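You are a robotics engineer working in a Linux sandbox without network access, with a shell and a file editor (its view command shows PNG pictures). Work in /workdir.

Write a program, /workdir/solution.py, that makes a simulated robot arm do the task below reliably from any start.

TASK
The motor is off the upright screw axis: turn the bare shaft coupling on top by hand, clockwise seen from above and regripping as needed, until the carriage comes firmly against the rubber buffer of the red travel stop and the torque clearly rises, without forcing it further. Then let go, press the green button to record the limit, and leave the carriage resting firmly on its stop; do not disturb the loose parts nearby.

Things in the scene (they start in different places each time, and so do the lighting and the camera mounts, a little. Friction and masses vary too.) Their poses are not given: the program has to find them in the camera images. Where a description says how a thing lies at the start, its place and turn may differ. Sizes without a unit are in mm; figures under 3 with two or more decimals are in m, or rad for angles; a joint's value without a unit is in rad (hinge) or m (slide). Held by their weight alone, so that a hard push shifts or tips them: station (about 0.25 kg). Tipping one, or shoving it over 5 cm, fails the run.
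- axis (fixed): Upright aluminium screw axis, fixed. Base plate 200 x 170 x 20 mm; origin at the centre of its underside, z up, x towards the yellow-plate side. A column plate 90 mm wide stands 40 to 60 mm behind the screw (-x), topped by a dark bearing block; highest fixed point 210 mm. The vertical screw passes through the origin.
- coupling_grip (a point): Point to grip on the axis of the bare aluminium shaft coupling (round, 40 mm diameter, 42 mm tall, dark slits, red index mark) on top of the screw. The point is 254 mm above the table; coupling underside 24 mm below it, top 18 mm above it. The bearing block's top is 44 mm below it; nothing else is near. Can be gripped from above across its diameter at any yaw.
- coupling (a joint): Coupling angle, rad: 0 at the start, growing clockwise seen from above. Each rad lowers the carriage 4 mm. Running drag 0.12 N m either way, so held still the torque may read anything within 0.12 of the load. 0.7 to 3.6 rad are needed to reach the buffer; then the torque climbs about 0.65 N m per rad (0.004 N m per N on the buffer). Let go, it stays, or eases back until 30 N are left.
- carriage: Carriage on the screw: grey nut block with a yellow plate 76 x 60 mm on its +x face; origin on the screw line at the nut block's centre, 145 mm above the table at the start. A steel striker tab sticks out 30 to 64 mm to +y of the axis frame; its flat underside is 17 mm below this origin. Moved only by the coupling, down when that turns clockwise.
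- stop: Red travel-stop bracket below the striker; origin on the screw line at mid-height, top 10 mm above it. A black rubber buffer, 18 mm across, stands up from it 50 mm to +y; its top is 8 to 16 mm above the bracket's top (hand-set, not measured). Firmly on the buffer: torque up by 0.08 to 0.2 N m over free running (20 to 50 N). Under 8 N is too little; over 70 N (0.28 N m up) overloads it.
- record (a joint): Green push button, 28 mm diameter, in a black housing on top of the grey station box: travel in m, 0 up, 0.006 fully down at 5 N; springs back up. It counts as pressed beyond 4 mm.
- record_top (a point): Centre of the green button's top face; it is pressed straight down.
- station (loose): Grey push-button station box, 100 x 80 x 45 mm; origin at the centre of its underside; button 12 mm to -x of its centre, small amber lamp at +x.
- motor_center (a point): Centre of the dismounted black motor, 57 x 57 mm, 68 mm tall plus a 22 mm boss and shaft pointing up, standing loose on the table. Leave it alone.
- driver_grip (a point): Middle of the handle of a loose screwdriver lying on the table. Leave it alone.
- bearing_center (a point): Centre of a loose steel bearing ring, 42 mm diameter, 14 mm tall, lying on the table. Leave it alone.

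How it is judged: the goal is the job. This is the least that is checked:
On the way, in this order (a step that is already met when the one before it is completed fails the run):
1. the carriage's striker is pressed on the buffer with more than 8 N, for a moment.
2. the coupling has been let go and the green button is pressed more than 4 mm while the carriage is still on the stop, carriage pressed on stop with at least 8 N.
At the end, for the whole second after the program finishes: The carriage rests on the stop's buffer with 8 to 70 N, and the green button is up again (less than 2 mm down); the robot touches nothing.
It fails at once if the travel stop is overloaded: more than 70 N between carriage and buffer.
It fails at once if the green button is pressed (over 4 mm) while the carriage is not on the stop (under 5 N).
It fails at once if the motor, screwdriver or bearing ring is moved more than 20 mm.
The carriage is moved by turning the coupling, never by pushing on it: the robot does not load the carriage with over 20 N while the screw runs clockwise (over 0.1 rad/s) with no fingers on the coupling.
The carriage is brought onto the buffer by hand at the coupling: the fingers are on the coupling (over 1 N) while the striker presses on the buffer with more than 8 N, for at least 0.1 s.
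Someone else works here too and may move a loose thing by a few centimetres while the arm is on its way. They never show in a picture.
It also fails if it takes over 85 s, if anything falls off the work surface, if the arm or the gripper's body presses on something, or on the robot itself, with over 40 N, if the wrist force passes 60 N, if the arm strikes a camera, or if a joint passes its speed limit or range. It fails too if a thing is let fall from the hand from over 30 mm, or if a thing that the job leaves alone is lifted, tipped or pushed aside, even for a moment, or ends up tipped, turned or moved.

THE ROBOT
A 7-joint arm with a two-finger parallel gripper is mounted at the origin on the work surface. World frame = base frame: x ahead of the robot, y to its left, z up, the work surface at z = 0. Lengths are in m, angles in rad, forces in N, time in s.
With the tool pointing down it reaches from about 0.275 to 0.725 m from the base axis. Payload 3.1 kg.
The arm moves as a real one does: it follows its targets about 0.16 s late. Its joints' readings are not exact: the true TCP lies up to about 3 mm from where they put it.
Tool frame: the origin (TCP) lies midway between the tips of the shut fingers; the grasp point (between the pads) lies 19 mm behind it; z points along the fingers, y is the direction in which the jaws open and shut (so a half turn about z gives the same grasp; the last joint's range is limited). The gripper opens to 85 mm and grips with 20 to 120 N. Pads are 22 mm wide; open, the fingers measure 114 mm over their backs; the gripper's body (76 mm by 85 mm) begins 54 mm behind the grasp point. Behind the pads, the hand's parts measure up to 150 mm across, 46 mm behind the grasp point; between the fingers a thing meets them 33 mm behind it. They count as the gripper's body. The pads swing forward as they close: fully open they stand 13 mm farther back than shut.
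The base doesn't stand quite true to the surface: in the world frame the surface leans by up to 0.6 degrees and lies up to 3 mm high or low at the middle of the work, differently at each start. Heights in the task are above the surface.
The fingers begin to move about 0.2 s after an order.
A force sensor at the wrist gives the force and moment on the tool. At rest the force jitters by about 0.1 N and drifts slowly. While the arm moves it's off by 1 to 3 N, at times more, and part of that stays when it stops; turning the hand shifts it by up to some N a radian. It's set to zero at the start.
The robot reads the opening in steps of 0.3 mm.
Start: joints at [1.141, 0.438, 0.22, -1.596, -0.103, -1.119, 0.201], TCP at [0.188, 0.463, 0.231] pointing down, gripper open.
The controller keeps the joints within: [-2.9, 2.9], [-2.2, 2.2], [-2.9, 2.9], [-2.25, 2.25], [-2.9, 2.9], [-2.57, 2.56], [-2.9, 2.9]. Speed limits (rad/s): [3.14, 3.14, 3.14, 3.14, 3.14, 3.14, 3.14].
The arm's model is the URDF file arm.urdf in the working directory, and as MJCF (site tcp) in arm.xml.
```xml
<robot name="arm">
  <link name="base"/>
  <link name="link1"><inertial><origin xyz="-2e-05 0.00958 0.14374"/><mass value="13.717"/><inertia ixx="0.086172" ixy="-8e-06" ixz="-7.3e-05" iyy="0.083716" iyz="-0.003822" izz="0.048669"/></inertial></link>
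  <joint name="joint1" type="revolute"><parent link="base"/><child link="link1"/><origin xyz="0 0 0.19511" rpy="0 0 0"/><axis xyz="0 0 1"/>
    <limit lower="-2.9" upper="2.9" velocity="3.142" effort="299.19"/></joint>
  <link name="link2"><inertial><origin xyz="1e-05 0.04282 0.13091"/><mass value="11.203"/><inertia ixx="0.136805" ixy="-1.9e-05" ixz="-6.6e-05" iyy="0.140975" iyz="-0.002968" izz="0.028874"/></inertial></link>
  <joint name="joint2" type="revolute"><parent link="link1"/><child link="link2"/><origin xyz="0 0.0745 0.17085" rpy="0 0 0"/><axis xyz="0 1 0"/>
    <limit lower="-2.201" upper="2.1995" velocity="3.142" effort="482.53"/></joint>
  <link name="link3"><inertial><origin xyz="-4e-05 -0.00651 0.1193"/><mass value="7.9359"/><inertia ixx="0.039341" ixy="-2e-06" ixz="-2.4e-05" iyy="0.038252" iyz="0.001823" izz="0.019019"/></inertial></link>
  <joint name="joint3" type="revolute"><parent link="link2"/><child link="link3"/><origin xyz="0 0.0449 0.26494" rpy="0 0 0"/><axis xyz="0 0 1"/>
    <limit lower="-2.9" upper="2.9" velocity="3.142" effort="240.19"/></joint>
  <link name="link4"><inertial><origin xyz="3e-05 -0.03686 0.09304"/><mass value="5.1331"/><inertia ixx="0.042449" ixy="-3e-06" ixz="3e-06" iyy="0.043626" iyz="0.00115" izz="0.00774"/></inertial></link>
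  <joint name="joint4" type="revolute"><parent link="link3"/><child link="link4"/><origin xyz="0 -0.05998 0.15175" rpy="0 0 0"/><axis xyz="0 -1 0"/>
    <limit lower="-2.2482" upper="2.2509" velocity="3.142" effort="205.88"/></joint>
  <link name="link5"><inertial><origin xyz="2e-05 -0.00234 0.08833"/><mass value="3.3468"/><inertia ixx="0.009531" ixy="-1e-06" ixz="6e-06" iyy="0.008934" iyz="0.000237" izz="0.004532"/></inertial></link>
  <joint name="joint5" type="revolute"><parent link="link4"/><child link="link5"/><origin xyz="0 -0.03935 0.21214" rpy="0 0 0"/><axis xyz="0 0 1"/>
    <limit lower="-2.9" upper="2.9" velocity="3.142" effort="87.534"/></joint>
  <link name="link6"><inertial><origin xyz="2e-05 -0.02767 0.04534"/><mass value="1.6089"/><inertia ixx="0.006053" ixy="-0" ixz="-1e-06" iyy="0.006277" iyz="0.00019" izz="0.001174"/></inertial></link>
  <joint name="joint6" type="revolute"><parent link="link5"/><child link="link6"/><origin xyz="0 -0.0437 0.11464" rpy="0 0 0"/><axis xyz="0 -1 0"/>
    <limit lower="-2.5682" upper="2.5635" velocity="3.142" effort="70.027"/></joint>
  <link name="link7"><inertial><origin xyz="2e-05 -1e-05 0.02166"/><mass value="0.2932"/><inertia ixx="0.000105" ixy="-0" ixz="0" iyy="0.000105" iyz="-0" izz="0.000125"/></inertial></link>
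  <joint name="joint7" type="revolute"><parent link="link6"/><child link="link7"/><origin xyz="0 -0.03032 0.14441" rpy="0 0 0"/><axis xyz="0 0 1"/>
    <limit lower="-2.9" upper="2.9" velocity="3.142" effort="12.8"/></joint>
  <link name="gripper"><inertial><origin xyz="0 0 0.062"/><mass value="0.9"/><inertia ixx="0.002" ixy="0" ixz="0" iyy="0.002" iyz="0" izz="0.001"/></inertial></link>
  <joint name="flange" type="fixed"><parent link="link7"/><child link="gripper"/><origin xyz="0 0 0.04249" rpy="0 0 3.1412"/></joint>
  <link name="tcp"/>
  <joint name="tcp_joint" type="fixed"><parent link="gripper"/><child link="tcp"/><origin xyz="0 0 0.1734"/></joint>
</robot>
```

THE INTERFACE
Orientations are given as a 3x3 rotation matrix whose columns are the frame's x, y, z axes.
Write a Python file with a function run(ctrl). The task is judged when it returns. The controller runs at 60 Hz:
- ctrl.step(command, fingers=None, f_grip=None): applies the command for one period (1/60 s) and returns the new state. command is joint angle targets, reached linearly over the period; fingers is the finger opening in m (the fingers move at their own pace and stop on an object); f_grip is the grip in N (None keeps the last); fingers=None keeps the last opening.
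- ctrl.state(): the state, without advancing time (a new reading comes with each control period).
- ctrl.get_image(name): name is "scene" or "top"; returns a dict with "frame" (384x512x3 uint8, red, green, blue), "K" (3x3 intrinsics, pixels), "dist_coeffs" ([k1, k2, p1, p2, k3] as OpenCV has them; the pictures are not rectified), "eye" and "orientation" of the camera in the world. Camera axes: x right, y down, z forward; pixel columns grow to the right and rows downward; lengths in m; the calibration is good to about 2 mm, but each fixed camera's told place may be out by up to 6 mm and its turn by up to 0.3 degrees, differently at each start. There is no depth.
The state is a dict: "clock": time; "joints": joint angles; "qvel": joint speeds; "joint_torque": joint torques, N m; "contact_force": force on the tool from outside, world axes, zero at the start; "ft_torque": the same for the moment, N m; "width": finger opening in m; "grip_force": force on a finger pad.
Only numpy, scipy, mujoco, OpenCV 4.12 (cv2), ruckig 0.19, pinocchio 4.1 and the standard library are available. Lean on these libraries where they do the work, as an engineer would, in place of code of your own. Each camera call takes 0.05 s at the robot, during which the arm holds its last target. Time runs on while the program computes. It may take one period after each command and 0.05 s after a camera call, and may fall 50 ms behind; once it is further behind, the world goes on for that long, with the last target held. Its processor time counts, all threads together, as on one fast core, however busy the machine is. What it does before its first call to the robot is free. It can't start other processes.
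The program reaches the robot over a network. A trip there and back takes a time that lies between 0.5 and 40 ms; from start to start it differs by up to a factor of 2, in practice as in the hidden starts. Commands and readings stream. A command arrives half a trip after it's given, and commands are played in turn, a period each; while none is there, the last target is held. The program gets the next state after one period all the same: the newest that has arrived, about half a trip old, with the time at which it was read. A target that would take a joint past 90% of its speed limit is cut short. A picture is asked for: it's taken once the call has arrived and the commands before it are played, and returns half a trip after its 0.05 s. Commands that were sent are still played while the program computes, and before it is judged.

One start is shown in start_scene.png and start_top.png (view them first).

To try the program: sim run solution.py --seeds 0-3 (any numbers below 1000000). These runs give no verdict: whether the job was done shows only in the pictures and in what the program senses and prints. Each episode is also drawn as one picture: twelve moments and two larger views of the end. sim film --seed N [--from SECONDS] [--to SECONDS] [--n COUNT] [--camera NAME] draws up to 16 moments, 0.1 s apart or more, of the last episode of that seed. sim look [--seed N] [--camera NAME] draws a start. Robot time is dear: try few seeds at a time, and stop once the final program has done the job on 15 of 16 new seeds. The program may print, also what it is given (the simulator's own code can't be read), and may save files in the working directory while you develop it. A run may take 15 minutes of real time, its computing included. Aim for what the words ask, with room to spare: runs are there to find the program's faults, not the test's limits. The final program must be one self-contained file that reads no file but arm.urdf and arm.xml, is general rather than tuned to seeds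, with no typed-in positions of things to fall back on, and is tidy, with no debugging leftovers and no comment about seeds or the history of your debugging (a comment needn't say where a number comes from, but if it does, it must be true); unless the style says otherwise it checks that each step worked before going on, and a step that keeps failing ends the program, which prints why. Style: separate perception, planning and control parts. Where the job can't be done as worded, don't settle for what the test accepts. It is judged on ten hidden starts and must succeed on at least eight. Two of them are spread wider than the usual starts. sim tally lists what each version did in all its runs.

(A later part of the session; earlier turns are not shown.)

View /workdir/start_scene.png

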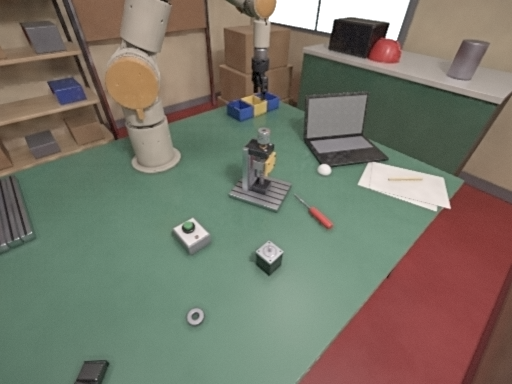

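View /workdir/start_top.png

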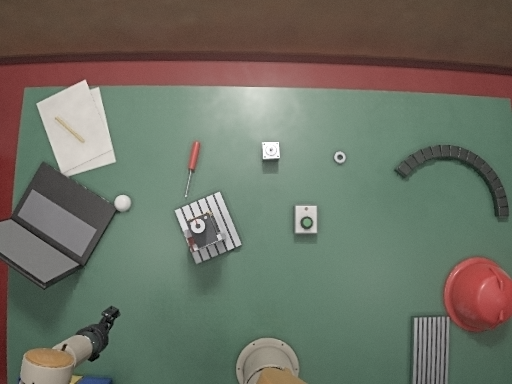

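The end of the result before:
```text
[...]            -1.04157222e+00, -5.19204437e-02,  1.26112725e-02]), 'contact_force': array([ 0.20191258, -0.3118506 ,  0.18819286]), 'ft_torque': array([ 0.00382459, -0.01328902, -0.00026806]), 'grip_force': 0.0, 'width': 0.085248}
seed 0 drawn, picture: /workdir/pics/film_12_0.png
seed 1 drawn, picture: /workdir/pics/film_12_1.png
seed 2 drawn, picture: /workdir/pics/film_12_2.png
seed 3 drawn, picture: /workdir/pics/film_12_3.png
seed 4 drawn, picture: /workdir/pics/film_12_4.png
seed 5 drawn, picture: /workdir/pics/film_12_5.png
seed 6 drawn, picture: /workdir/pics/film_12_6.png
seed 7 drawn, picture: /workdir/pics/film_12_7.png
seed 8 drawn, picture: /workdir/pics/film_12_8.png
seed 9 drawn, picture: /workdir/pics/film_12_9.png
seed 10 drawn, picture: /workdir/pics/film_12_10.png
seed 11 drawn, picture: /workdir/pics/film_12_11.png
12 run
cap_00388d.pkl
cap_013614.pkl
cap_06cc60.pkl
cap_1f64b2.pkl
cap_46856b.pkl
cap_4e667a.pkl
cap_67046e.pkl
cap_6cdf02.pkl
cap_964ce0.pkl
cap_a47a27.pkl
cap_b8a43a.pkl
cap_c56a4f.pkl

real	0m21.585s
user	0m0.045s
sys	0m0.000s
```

```bash
cd /workdir; cat > v.py <<'E'
import pickle,numpy as np,cv2
np.set_printoptions(precision=4,suppress=True,linewidth=200)
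H='c56a4f 67046e 1f64b2 a47a27 46856b 013614 b8a43a 00388d 964ce0 6cdf02 4e667a 06cc60'.split()
D=[pickle.load(open(f'data/cap_{h}.pkl','rb')) for h in H]
if __name__=='__main__':
  for i in(0,1,3):
    print(D[i]['s'])
    for s in D[i]['log'][::3]: print(round(s['clock'],3),s['joints'],s['joint_torque'],s['ft_torque'])
  for n,sl in(('top',np.s_[110:310,130:390]),('scene',np.s_[110:360,110:370])):
    t=[cv2.resize(d[n][0]['frame'][sl],None,fx=2,fy=2,interpolation=cv2.INTER_CUBIC) for d in D]
    cv2.imwrite(f'pics/m_{n}.png',np.vstack([np.hstack(t[i:i+4]) for i in(0,4,8)])[...,::-1])
  print(np.std(D[0]['top'][0]['frame'].astype(float)-D[0]['top'][1]['frame']))
E
python3 v.py
```

View /workdir/pics/m_top.png

View /workdir/pics/m_scene.png

View /workdir/pics/film_12_0.png

```text
{'clock': 0.0, 'joints': array([ 1.1414,  0.438 ,  0.2206, -1.5958, -0.1017, -1.1194,  0.2013]), 'qvel': array([-0.0062, -0.0023, -0.0056,  0.0005,  0.0011,  0.0053,  0.0006]), 'joint_torque': array([ -0.3219, -88.3911,  -3.4991,  30.3003,  -1.8474,  -0.0152,   0.0061]), 'contact_force': array([0., 0., 0.]), 'ft_torque': array([-0.0025, -0.0016, -0.0038]), 'grip_force': 0.0, 'width': 0.085248}
0.517 [ 1.1413  0.4379  0.2205 -1.5957 -0.1017 -1.1194  0.2013] [ -0.3076 -88.6624  -3.4876  30.288   -1.8491  -0.0053   0.001 ] [-0.0056 -0.0107  0.002 ]
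0.567 [ 1.1413  0.4379  0.2205 -1.5957 -0.1017 -1.1194  0.2013] [ -0.2405 -88.5874  -3.1312  30.2593  -1.7228  -0.0099  -0.0018] [-0.0041 -0.0005 -0.0078]
0.617 [ 1.1413  0.4379  0.2206 -1.5957 -0.1017 -1.1194  0.2013] [ -0.0678 -88.3703  -2.1668  30.1203  -1.3778  -0.013    0.0024] [-0.0098 -0.0073  0.0002]
0.667 [ 1.1413  0.4379  0.2205 -1.5957 -0.1017 -1.1194  0.2013] [  0.0238 -88.2546  -1.8396  30.0152  -1.2187  -0.0102  -0.005 ] [-0.0096 -0.0055 -0.0062]
0.717 [ 1.1413  0.4379  0.2205 -1.5957 -0.1017 -1.1194  0.2013] [  0.0942 -88.18    -1.6183  29.9202  -1.0925  -0.0071   0.0012] [-0.0181 -0.0133  0.0065]
0.767 [ 1.1413  0.4379  0.2206 -1.5957 -0.1017 -1.1194  0.2013] [  0.1544 -88.1115  -1.491   29.8263  -1.0329  -0.0059   0.0009] [-0.0031 -0.0016  0.0119]
0.817 [ 1.1413  0.4379  0.2205 -1.5957 -0.1017 -1.1194  0.2013] [  0.2155 -88.0311  -1.4046  29.7468  -0.9794  -0.0134   0.0088] [-0.0138 -0.0094 -0.0074]
0.867 [ 1.1413  0.4379  0.2205 -1.5957 -0.1017 -1.1194  0.2013] [  0.2825 -87.9616  -1.3162  29.6722  -0.9483  -0.0152   0.0139] [-0.0163 -0.0012  0.0055]
0.917 [ 1.1413  0.4379  0.2206 -1.5957 -0.1017 -1.1194  0.2013] [  0.3542 -87.9028  -1.2722  29.595   -0.9273  -0.0058   0.0069] [-0.0094 -0.0073 -0.0083]
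0.967 [ 1.1413  0.4379  0.2206 -1.5957 -0.1017 -1.1194  0.2013] [  0.4166 -87.8238  -1.2429  29.5131  -0.9137  -0.0147   0.0041] [-0.0163 -0.0145 -0.002 ]
{'clock': 0.0, 'joints': array([ 1.1415,  0.4452,  0.2206, -1.596 , -0.1017, -1.1194,  0.2013]), 'qvel': array([-0.0088, -0.003 , -0.0022,  0.0048,  0.    ,  0.0024,  0.0014]), 'joint_torque': array([ -0.9628, -62.3792,  -3.5076,  31.    ,  -1.8569,  -0.0988,   0.006 ]), 'contact_force': array([0., 0., 0.]), 'ft_torque': array([ 0.0037, -0.0085,  0.0025]), 'grip_force': 0.0, 'width': 0.085248}
0.467 [ 1.1414  0.4452  0.2206 -1.5953 -0.1017 -1.1194  0.2013] [ -0.9633 -62.3928  -3.5194  30.1567  -1.8585  -0.0933  -0.0032] [-0.008  -0.0112  0.0082]
0.517 [ 1.1414  0.4452  0.2206 -1.5953 -0.1017 -1.1194  0.2013] [ -0.7129 -50.774   -2.9923  29.9688  -1.724   -0.1001   0.001 ] [-0.0095 -0.0159 -0.0037]
0.567 [ 1.1414  0.4452  0.2206 -1.5953 -0.1017 -1.1194  0.2013] [ -0.4111 -40.3198  -2.4331  29.4696  -1.5486  -0.0902  -0.0015] [-0.0104 -0.0006 -0.0016]
0.617 [ 1.1414  0.4452  0.2206 -1.5953 -0.1017 -1.1194  0.2013] [ -0.3104 -37.3424  -2.1303  29.0189  -1.3878  -0.0788   0.0042] [-0.0053 -0.0069  0.0097]
0.667 [ 1.1414  0.4452  0.2206 -1.5953 -0.1017 -1.1194  0.2013] [ -0.2552 -36.8547  -1.945   28.5986  -1.2766  -0.0805  -0.0041] [-0.0066 -0.0133  0.0083]
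0.717 [ 1.1414  0.4452  0.2206 -1.5953 -0.1017 -1.1194  0.2013] [ -0.1757 -37.1063  -1.8208  28.2064  -1.2113  -0.0729   0.0001] [-0.002  -0.0097 -0.0078]
0.767 [ 1.1414  0.4452  0.2206 -1.5953 -0.1017 -1.1194  0.2013] [ -0.1247 -37.4472  -1.7255  27.809   -1.1636  -0.0716  -0.0052] [-0.0027 -0.0075 -0.007 ]
0.817 [ 1.1414  0.4452  0.2206 -1.5953 -0.1017 -1.1194  0.2013] [ -0.0583 -37.7278  -1.6675  27.4147  -1.1324  -0.0555  -0.0059] [-0.0015 -0.0134  0.0018]
0.867 [ 1.1414  0.4452  0.2206 -1.5953 -0.1017 -1.1194  0.2013] [  0.019  -37.9302  -1.621   27.039   -1.1149  -0.058   -0.007 ] [-0.0096 -0.0085  0.0079]
0.917 [ 1.1414  0.4452  0.2206 -1.5953 -0.1017 -1.1194  0.2013] [  0.0948 -38.0886  -1.5543  26.6543  -1.1035  -0.0578  -0.0059] [-0.0007 -0.0131  0.002 ]
{'clock': 0.0, 'joints': array([ 1.1413,  0.438 ,  0.2206, -1.6016, -0.1017, -1.1194,  0.2013]), 'qvel': array([-0.0034,  0.001 , -0.0038, -0.0024, -0.0015, -0.0019,  0.0002]), 'joint_torque': array([  0.4399, -88.4143,  -3.2369,  20.8559,  -1.7932,  -0.0276,   0.0074]), 'contact_force': array([0., 0., 0.]), 'ft_torque': array([-0.0025, -0.0034, -0.0053]), 'grip_force': 0.0, 'width': 0.085248}
0.508 [ 1.1412  0.4379  0.2205 -1.6016 -0.1018 -1.1194  0.2013] [  0.4388 -88.6989  -3.2332  20.8625  -1.7929  -0.0396   0.    ] [-0.0065 -0.0051  0.0027]
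0.558 [ 1.1412  0.4379  0.2205 -1.6017 -0.1017 -1.1194  0.2013] [  0.4159 -88.6128  -2.9016  18.8598  -1.6804  -0.0343  -0.0056] [-0.0027 -0.015  -0.0075]
0.608 [ 1.1412  0.4379  0.2205 -1.6017 -0.1017 -1.1194  0.2013] [  0.444  -88.4156  -2.3091  15.5087  -1.4863  -0.0191   0.0076] [-0.0101 -0.0034  0.002 ]
0.658 [ 1.1412  0.4379  0.2205 -1.6016 -0.1018 -1.1194  0.2013] [  0.5042 -88.3013  -1.9996  13.9195  -1.3235  -0.0229  -0.0038] [-0.004  -0.004   0.0043]
0.708 [ 1.1412  0.4379  0.2205 -1.6017 -0.1017 -1.1194  0.2013] [  0.593  -88.2234  -1.8192  13.1071  -1.2067  -0.0147   0.0035] [-0.0071 -0.0012  0.0004]
0.758 [ 1.1412  0.4379  0.2205 -1.6017 -0.1017 -1.1194  0.2013] [  0.6599 -88.1629  -1.6962  12.6696  -1.137   -0.0119   0.0001] [-0.0041 -0.0039  0.0061]
0.808 [ 1.1412  0.4379  0.2205 -1.6017 -0.1018 -1.1194  0.2013] [  0.7389 -88.0762  -1.62    12.4204  -1.0833   0.0032   0.0065] [-0.0081 -0.0053  0.0052]
0.858 [ 1.1412  0.4379  0.2205 -1.6017 -0.1017 -1.1194  0.2013] [  0.8153 -88.0046  -1.55    12.2931  -1.047   -0.0071   0.0051] [-0.0037 -0.0105 -0.0059]
0.908 [ 1.1412  0.4379  0.2205 -1.6017 -0.1017 -1.1194  0.2013] [  0.8909 -87.9494  -1.5022  12.2274  -1.0339   0.0098   0.0003] [-0.007  -0.0136  0.0023]
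0.958 [ 1.1412  0.4379  0.2205 -1.6017 -0.1017 -1.1194  0.2013] [  0.9586 -87.8637  -1.4415  12.1836  -1.0162  -0.0002   0.0059] [-0.009  -0.0124  0.003 ]
2.183596194548622
```

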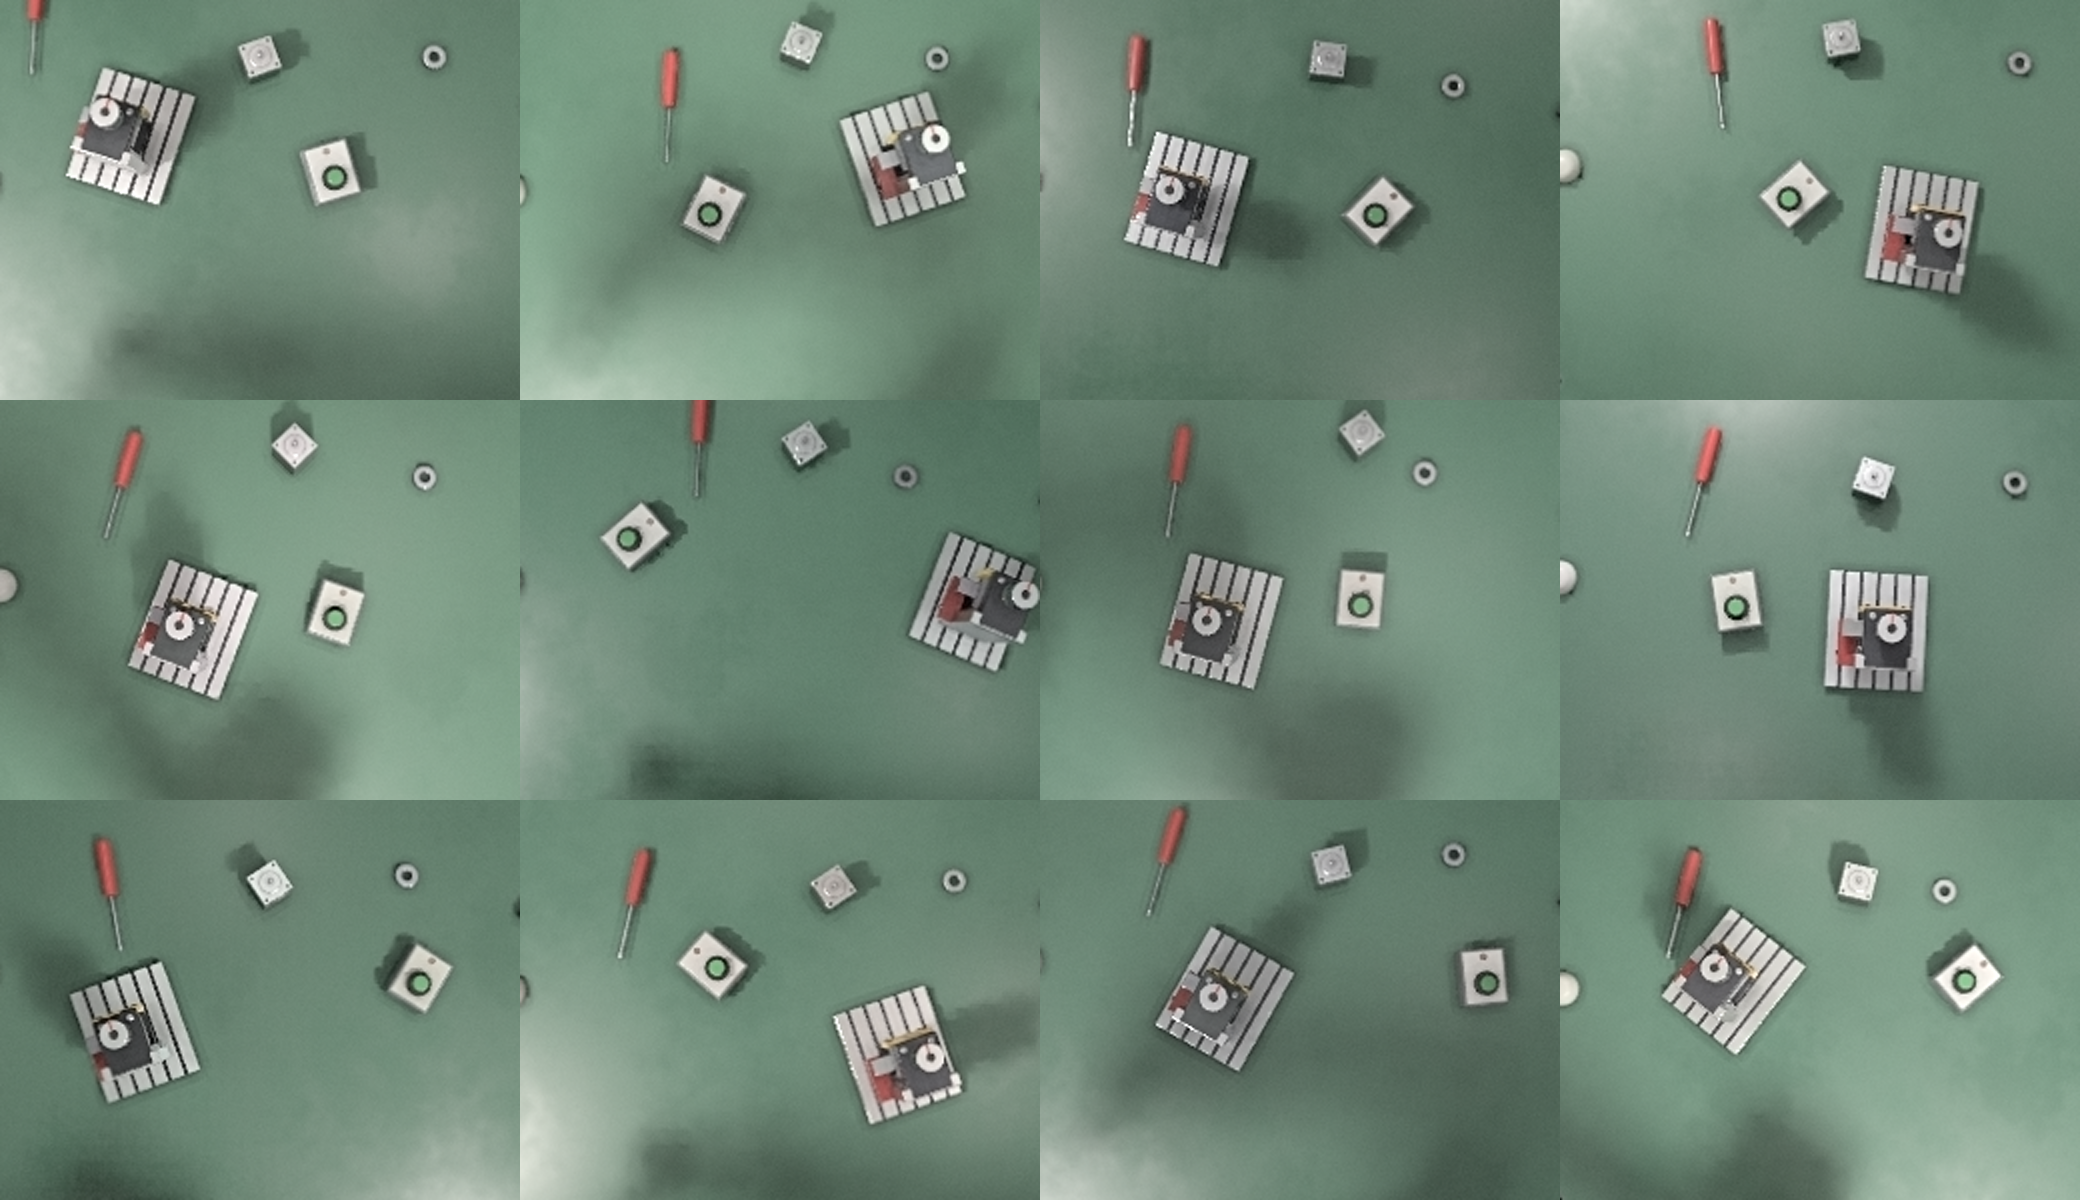

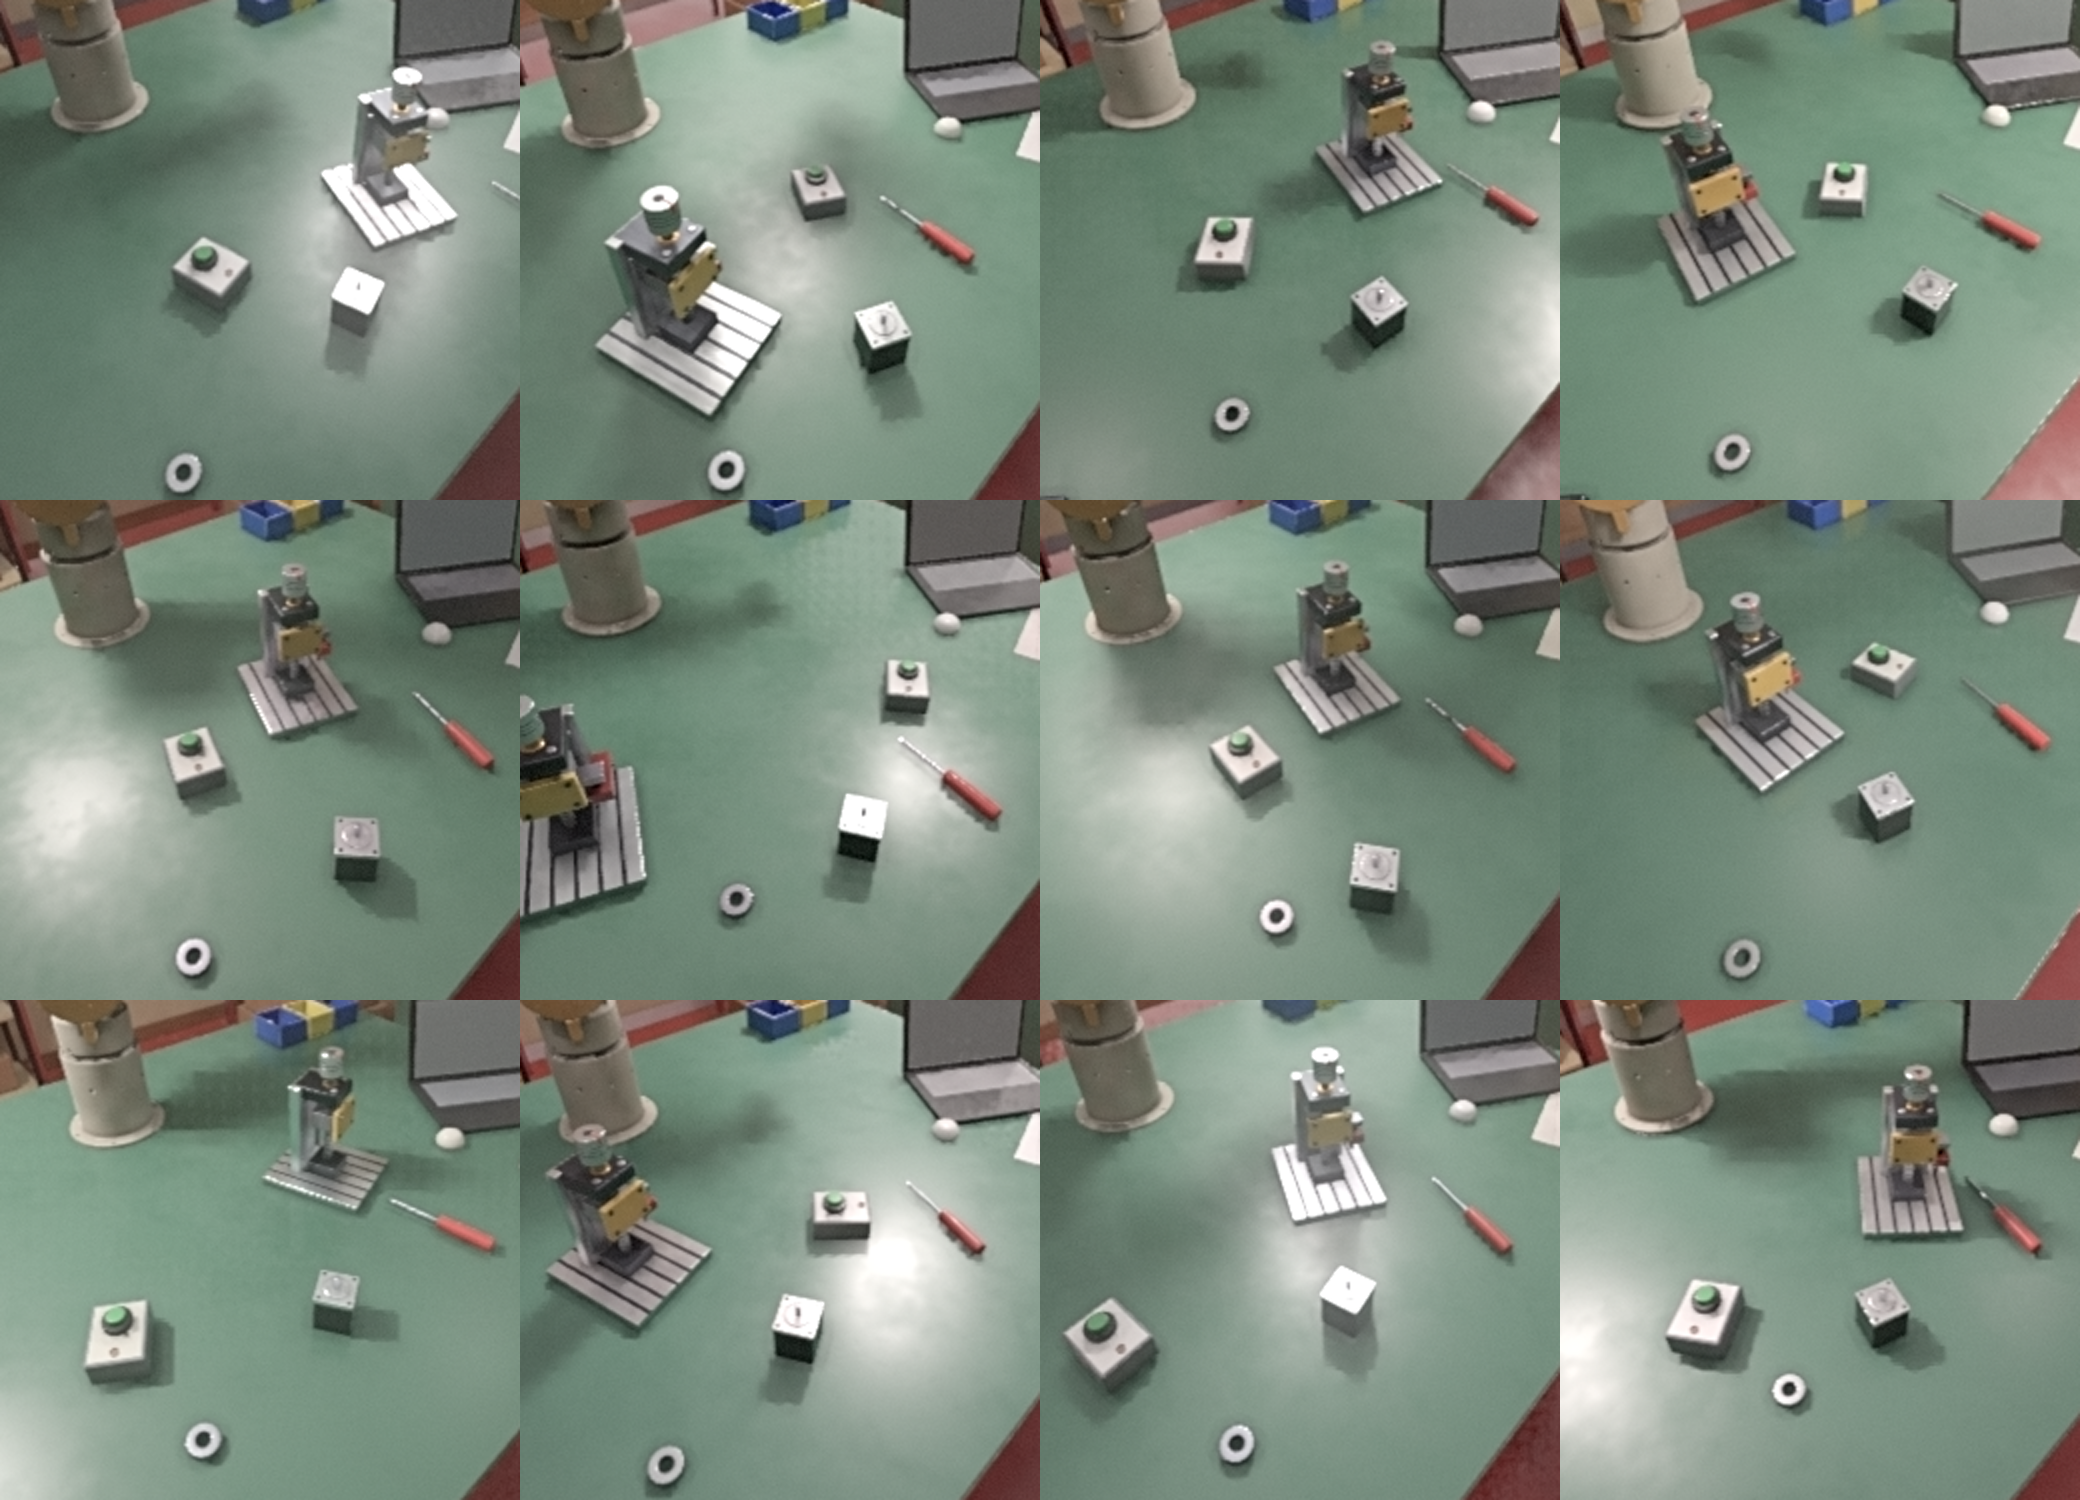

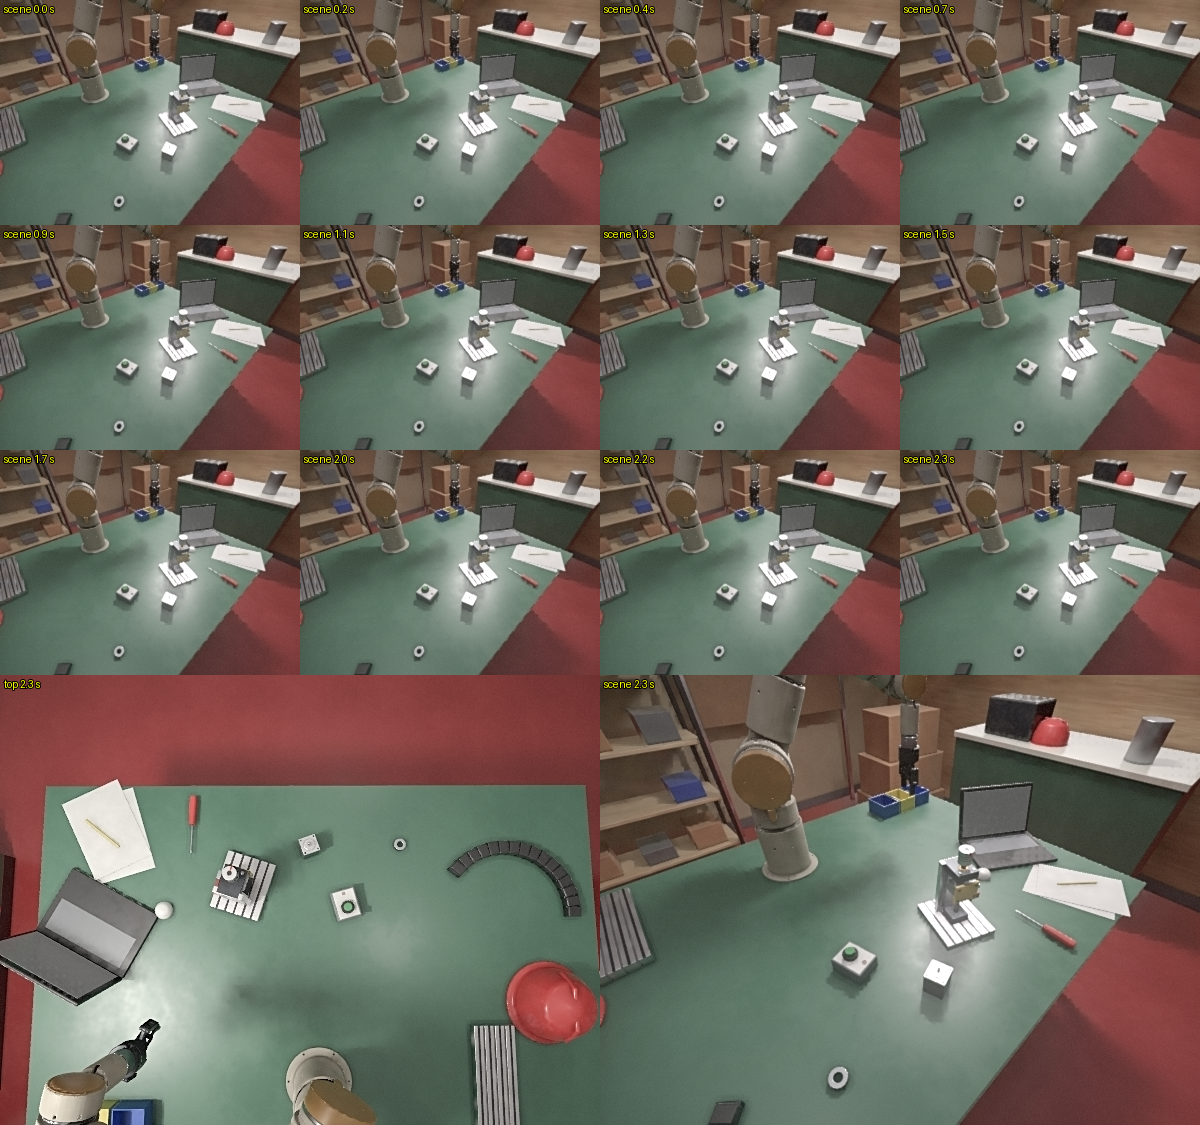

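```bash
cd /workdir; cat > p0.py <<'E'
from v import *
def proj(c,P):
    X=(P-c['eye'])@np.array(c['orientation']); u=X[...,:2]/X[...,2:]
    r2=(u**2).sum(-1,keepdims=True); u=u*(1+c['dist_coeffs'][0]*r2)
    K=np.array(c['K']); return u*K[0,0]+K[:2,2]
def rect(c,im,x0,x1,y0,y1,z,res):
    X,Y=np.meshgrid(np.arange(x0,x1,res),np.arange(y0,y1,res),indexing='ij')
    uv=proj(c,np.dstack([X,Y,X*0+z])).astype('f4')
    return cv2.remap(im,uv,None,cv2.INTER_CUBIC)
res=.002
r=np.hypot(*np.mgrid[-14:15,-14:15])*res
Tc=np.where(r<.005,0.2,np.where(r<.02,1,0)).astype('f4')
Tb=np.where(r<.014,.5,np.where(r<.02,0,1)).astype('f4')
rows=[]
for d in D:
    c=d['top'][0]; im=np.mean([k['frame'] for k in d['top']],0).astype('f4')
    t=[]
    for T,z in((Tc,.272),(Tb,.065)):
        R=rect(c,im,.25,.8,-.45,.45,z,res)
        s=cv2.matchTemplate(R.mean(2),cv2.GaussianBlur(T,(0,0),.8),cv2.TM_CCOEFF_NORMED)
        i,j=np.unravel_index(s.argmax(),s.shape); x,y=.25+(i+14)*res,-.45+(j+14)*res
        print(round(x,3),round(y,3),round(s.max(),2),end='  |  ')
        t.append(rect(c,im,x-.05,x+.0499,y-.05,y+.0499,z,.0004))
    c=d['scene'][0]; im=np.mean([k['frame'] for k in d['scene']],0).astype('f4')
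    u=proj(c,np.array([x,y,z])); t.append(cv2.resize(cv2.getRectSubPix(im,(41,41),tuple(u)),(250,250),interpolation=cv2.INTER_CUBIC))
    print(); rows.append(np.vstack(t))
cv2.imwrite('pics/z.png',np.vstack([np.hstack(rows[:6]),np.hstack(rows[6:])])[...,::-1].clip(0,255).astype('u1'))
E
python3 p0.py; mkdir -p looks; time (for s in $(seq 100 179); do sim look --seed $s --camera top >/dev/null; mv pics/look_$s*.png looks/top_$s.png; done); python3 -c "
import cv2;print(cv2.imread('looks/top_100.png').shape)"
```

View /workdir/pics/z.png

```text
0.648 0.252 0.73  |  0.57 -0.094 0.89  |  
0.602 -0.174 0.92  |  0.506 0.166 0.88  |  
0.534 0.222 0.69  |  0.51 -0.1 0.86  |  
0.46 -0.124 0.72  |  0.51 0.108 0.85  |  
0.486 0.168 0.88  |  0.506 -0.078 0.88  |  
0.512 -0.31 0.89  |  0.626 0.286 0.83  |  
0.498 0.164 0.86  |  0.526 -0.074 0.84  |  
0.478 -0.046 0.85  |  0.512 0.194 0.86  |  
0.468 0.234 0.82  |  0.562 -0.252 0.78  |  
0.442 -0.166 0.84  |  0.596 0.144 0.84  |  
0.506 0.154 0.86  |  0.542 -0.298 0.87  |  
0.562 0.206 0.81  |  0.556 -0.194 0.87  |  
mv: cannot stat 'pics/look_100*.png': No such file or directory
mv: cannot stat 'pics/look_101*.png': No such file or directory
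mv: cannot stat 'pics/look_102*.png': No such file or directory
mv: cannot stat 'pics/look_103*.png': No such file or directory
mv: cannot stat 'pics/look_104*.png': No such file or directory
mv: cannot stat 'pics/look_105*.png': No such file or directory
mv: cannot stat 'pics/look_106*.png': No such file or directory
mv: cannot stat 'pics/look_107*.png': No such file or directory
mv: cannot stat 'pics/look_108*.png': No such file or directory
mv: cannot stat 'pics/look_109*.png': No such file or directory
mv: cannot stat 'pics/look_110*.png': No such file or directory
mv: cannot stat 'pics/look_111*.png': No such file or directory
mv: cannot stat 'pics/look_112*.png': No such file or directory
mv: cannot stat 'pics/look_113*.png': No such file or directory
mv: cannot stat 'pics/look_114*.png': No such file or directory
mv: cannot stat 'pics/look_115*.png': No such file or directory
mv: cannot stat 'pics/look_116*.png': No such file or directory
mv: cannot stat 'pics/look_117*.png': No such file or directory
mv: cannot stat 'pics/look_118*.png': No such file or directory
mv: cannot stat 'pics/look_119*.png': No such file or directory
mv: cannot stat 'pics/look_120*.png': No such file or directory
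mv: cannot stat 'pics/look_121*.png': No such file or directory
mv: cannot stat 'pics/look_122*.png': No such file or directory
mv: cannot stat 'pics/look_123*.png': No such file or directory
mv: cannot stat 'pics/look_124*.png': No such file or directory
mv: cannot stat 'pics/look_125*.png': No such file or directory
mv: cannot stat 'pics/look_126*.png': No such file or directory
mv: cannot stat 'pics/look_127*.png': No such file or directory
mv: cannot stat 'pics/look_128*.png': No such file or directory
mv: cannot stat 'pics/look_129*.png': No such file or directory
mv: cannot stat 'pics/look_130*.png': No such file or directory
mv: cannot stat 'pics/look_131*.png': No such file or directory
mv: cannot stat 'pics/look_132*.png': No such file or directory
mv: cannot stat 'pics/look_133*.png': No such file or directory
mv: cannot stat 'pics/look_134*.png': No such file or directory
mv: cannot stat 'pics/look_135*.png': No such file or directory
mv: cannot stat 'pics/look_136*.png': No such file or directory
mv: cannot stat 'pics/look_137*.png': No such file or directory
mv: cannot stat 'pics/look_138*.png': No such file or directory
mv: cannot stat 'pics/look_139*.png': No such file or directory
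mv: cannot stat 'pics/look_140*.png': No such file or directory
mv: cannot stat 'pics/look_141*.png': No such file or directory
mv: cannot stat 'pics/look_142*.png': No such file or directory
mv: cannot stat 'pics/look_143*.png': No such file or directory
mv: cannot stat 'pics/look_144*.png': No such file or directory
mv: cannot stat 'pics/look_145*.png': No such file or directory
mv: cannot stat 'pics/look_146*.png': No such file or directory
mv: cannot stat 'pics/look_147*.png': No such file or directory
mv: cannot stat 'pics/look_148*.png': No such file or directory
mv: cannot stat 'pics/look_149*.png': No such file or directory
mv: cannot stat 'pics/look_150*.png': No such file or directory
mv: cannot stat 'pics/look_151*.png': No such file or directory
mv: cannot stat 'pics/look_152*.png': No such file or directory
mv: cannot stat 'pics/look_153*.png': No such file or directory
mv: cannot stat 'pics/look_154*.png': No such file or directory
mv: cannot stat 'pics/look_155*.png': No such file or directory
mv: cannot stat 'pics/look_156*.png': No such file or directory
mv: cannot stat 'pics/look_157*.png': No such file or directory
mv: cannot stat 'pics/look_158*.png': No such file or directory
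mv: cannot stat 'pics/look_159*.png': No such file or directory
mv: cannot stat 'pics/look_160*.png': No such file or directory
mv: cannot stat 'pics/look_161*.png': No such file or directory
mv: cannot stat 'pics/look_162*.png': No such file or directory
mv: cannot stat 'pics/look_163*.png': No such file or directory
mv: cannot stat 'pics/look_164*.png': No such file or directory
mv: cannot stat 'pics/look_165*.png': No such file or directory
mv: cannot stat 'pics/look_166*.png': No such file or directory
mv: cannot stat 'pics/look_167*.png': No such file or directory
mv: cannot stat 'pics/look_168*.png': No such file or directory
mv: cannot stat 'pics/look_169*.png': No such file or directory
mv: cannot stat 'pics/look_170*.png': No such file or directory
mv: cannot stat 'pics/look_171*.png': No such file or directory
mv: cannot stat 'pics/look_172*.png': No such file or directory
mv: cannot stat 'pics/look_173*.png': No such file or directory
mv: cannot stat 'pics/look_174*.png': No such file or directory
mv: cannot stat 'pics/look_175*.png': No such file or directory
mv: cannot stat 'pics/look_176*.png': No such file or directory
mv: cannot stat 'pics/look_177*.png': No such file or directory
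mv: cannot stat 'pics/look_178*.png': No such file or directory
mv: cannot stat 'pics/look_179*.png': No such file or directory

real	2m55.102s
user	0m2.800s
sys	0m0.853s
[ WARN:0@0.012] global loadsave.cpp:275 findDecoder imread_('looks/top_100.png'): can't open/read file: check file path/integrity
Traceback (most recent call last):
  File "<string>", line 2, in <module>
    import cv2;print(cv2.imread('looks/top_100.png').shape)
                     ^^^^^^^^^^^^^^^^^^^^^^^^^^^^^^^^^^^^^
AttributeError: 'NoneType' object has no attribute 'shape'
```

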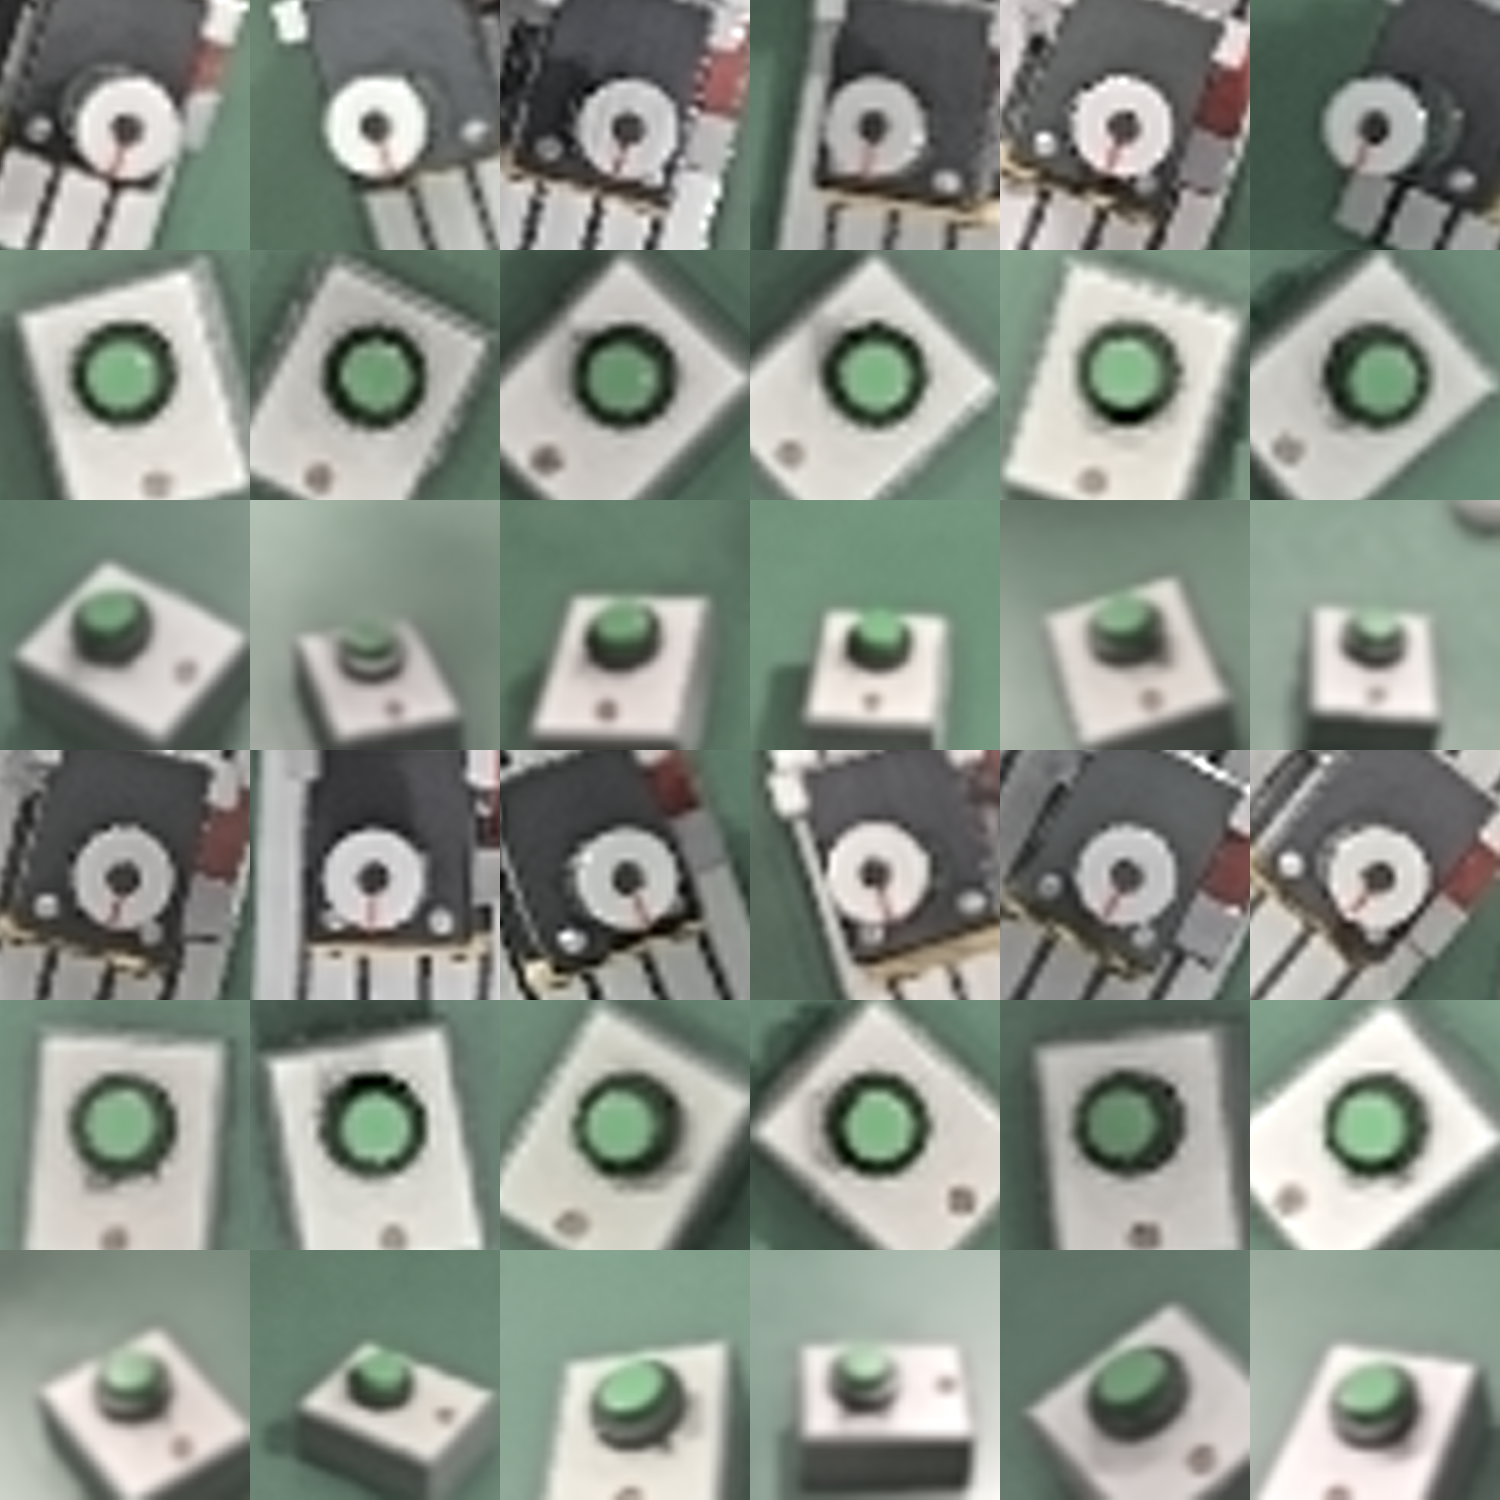

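```bash
cd /workdir; ls pics | head -30; ls pics | wc -l; sim look --seed 100 --camera top
```

```text
film_12_0.png
film_12_1.png
film_12_10.png
film_12_11.png
film_12_2.png
film_12_3.png
film_12_4.png
film_12_5.png
film_12_6.png
film_12_7.png
film_12_8.png
film_12_9.png
look_1.png
look_10.png
look_11.png
look_12.png
look_13.png
look_14.png
look_15.png
look_16.png
look_17.png
look_18.png
look_19.png
look_2.png
look_20.png
look_21.png
look_22.png
look_23.png
look_24.png
look_25.png
98
picture: /workdir/pics/look_84.png
```

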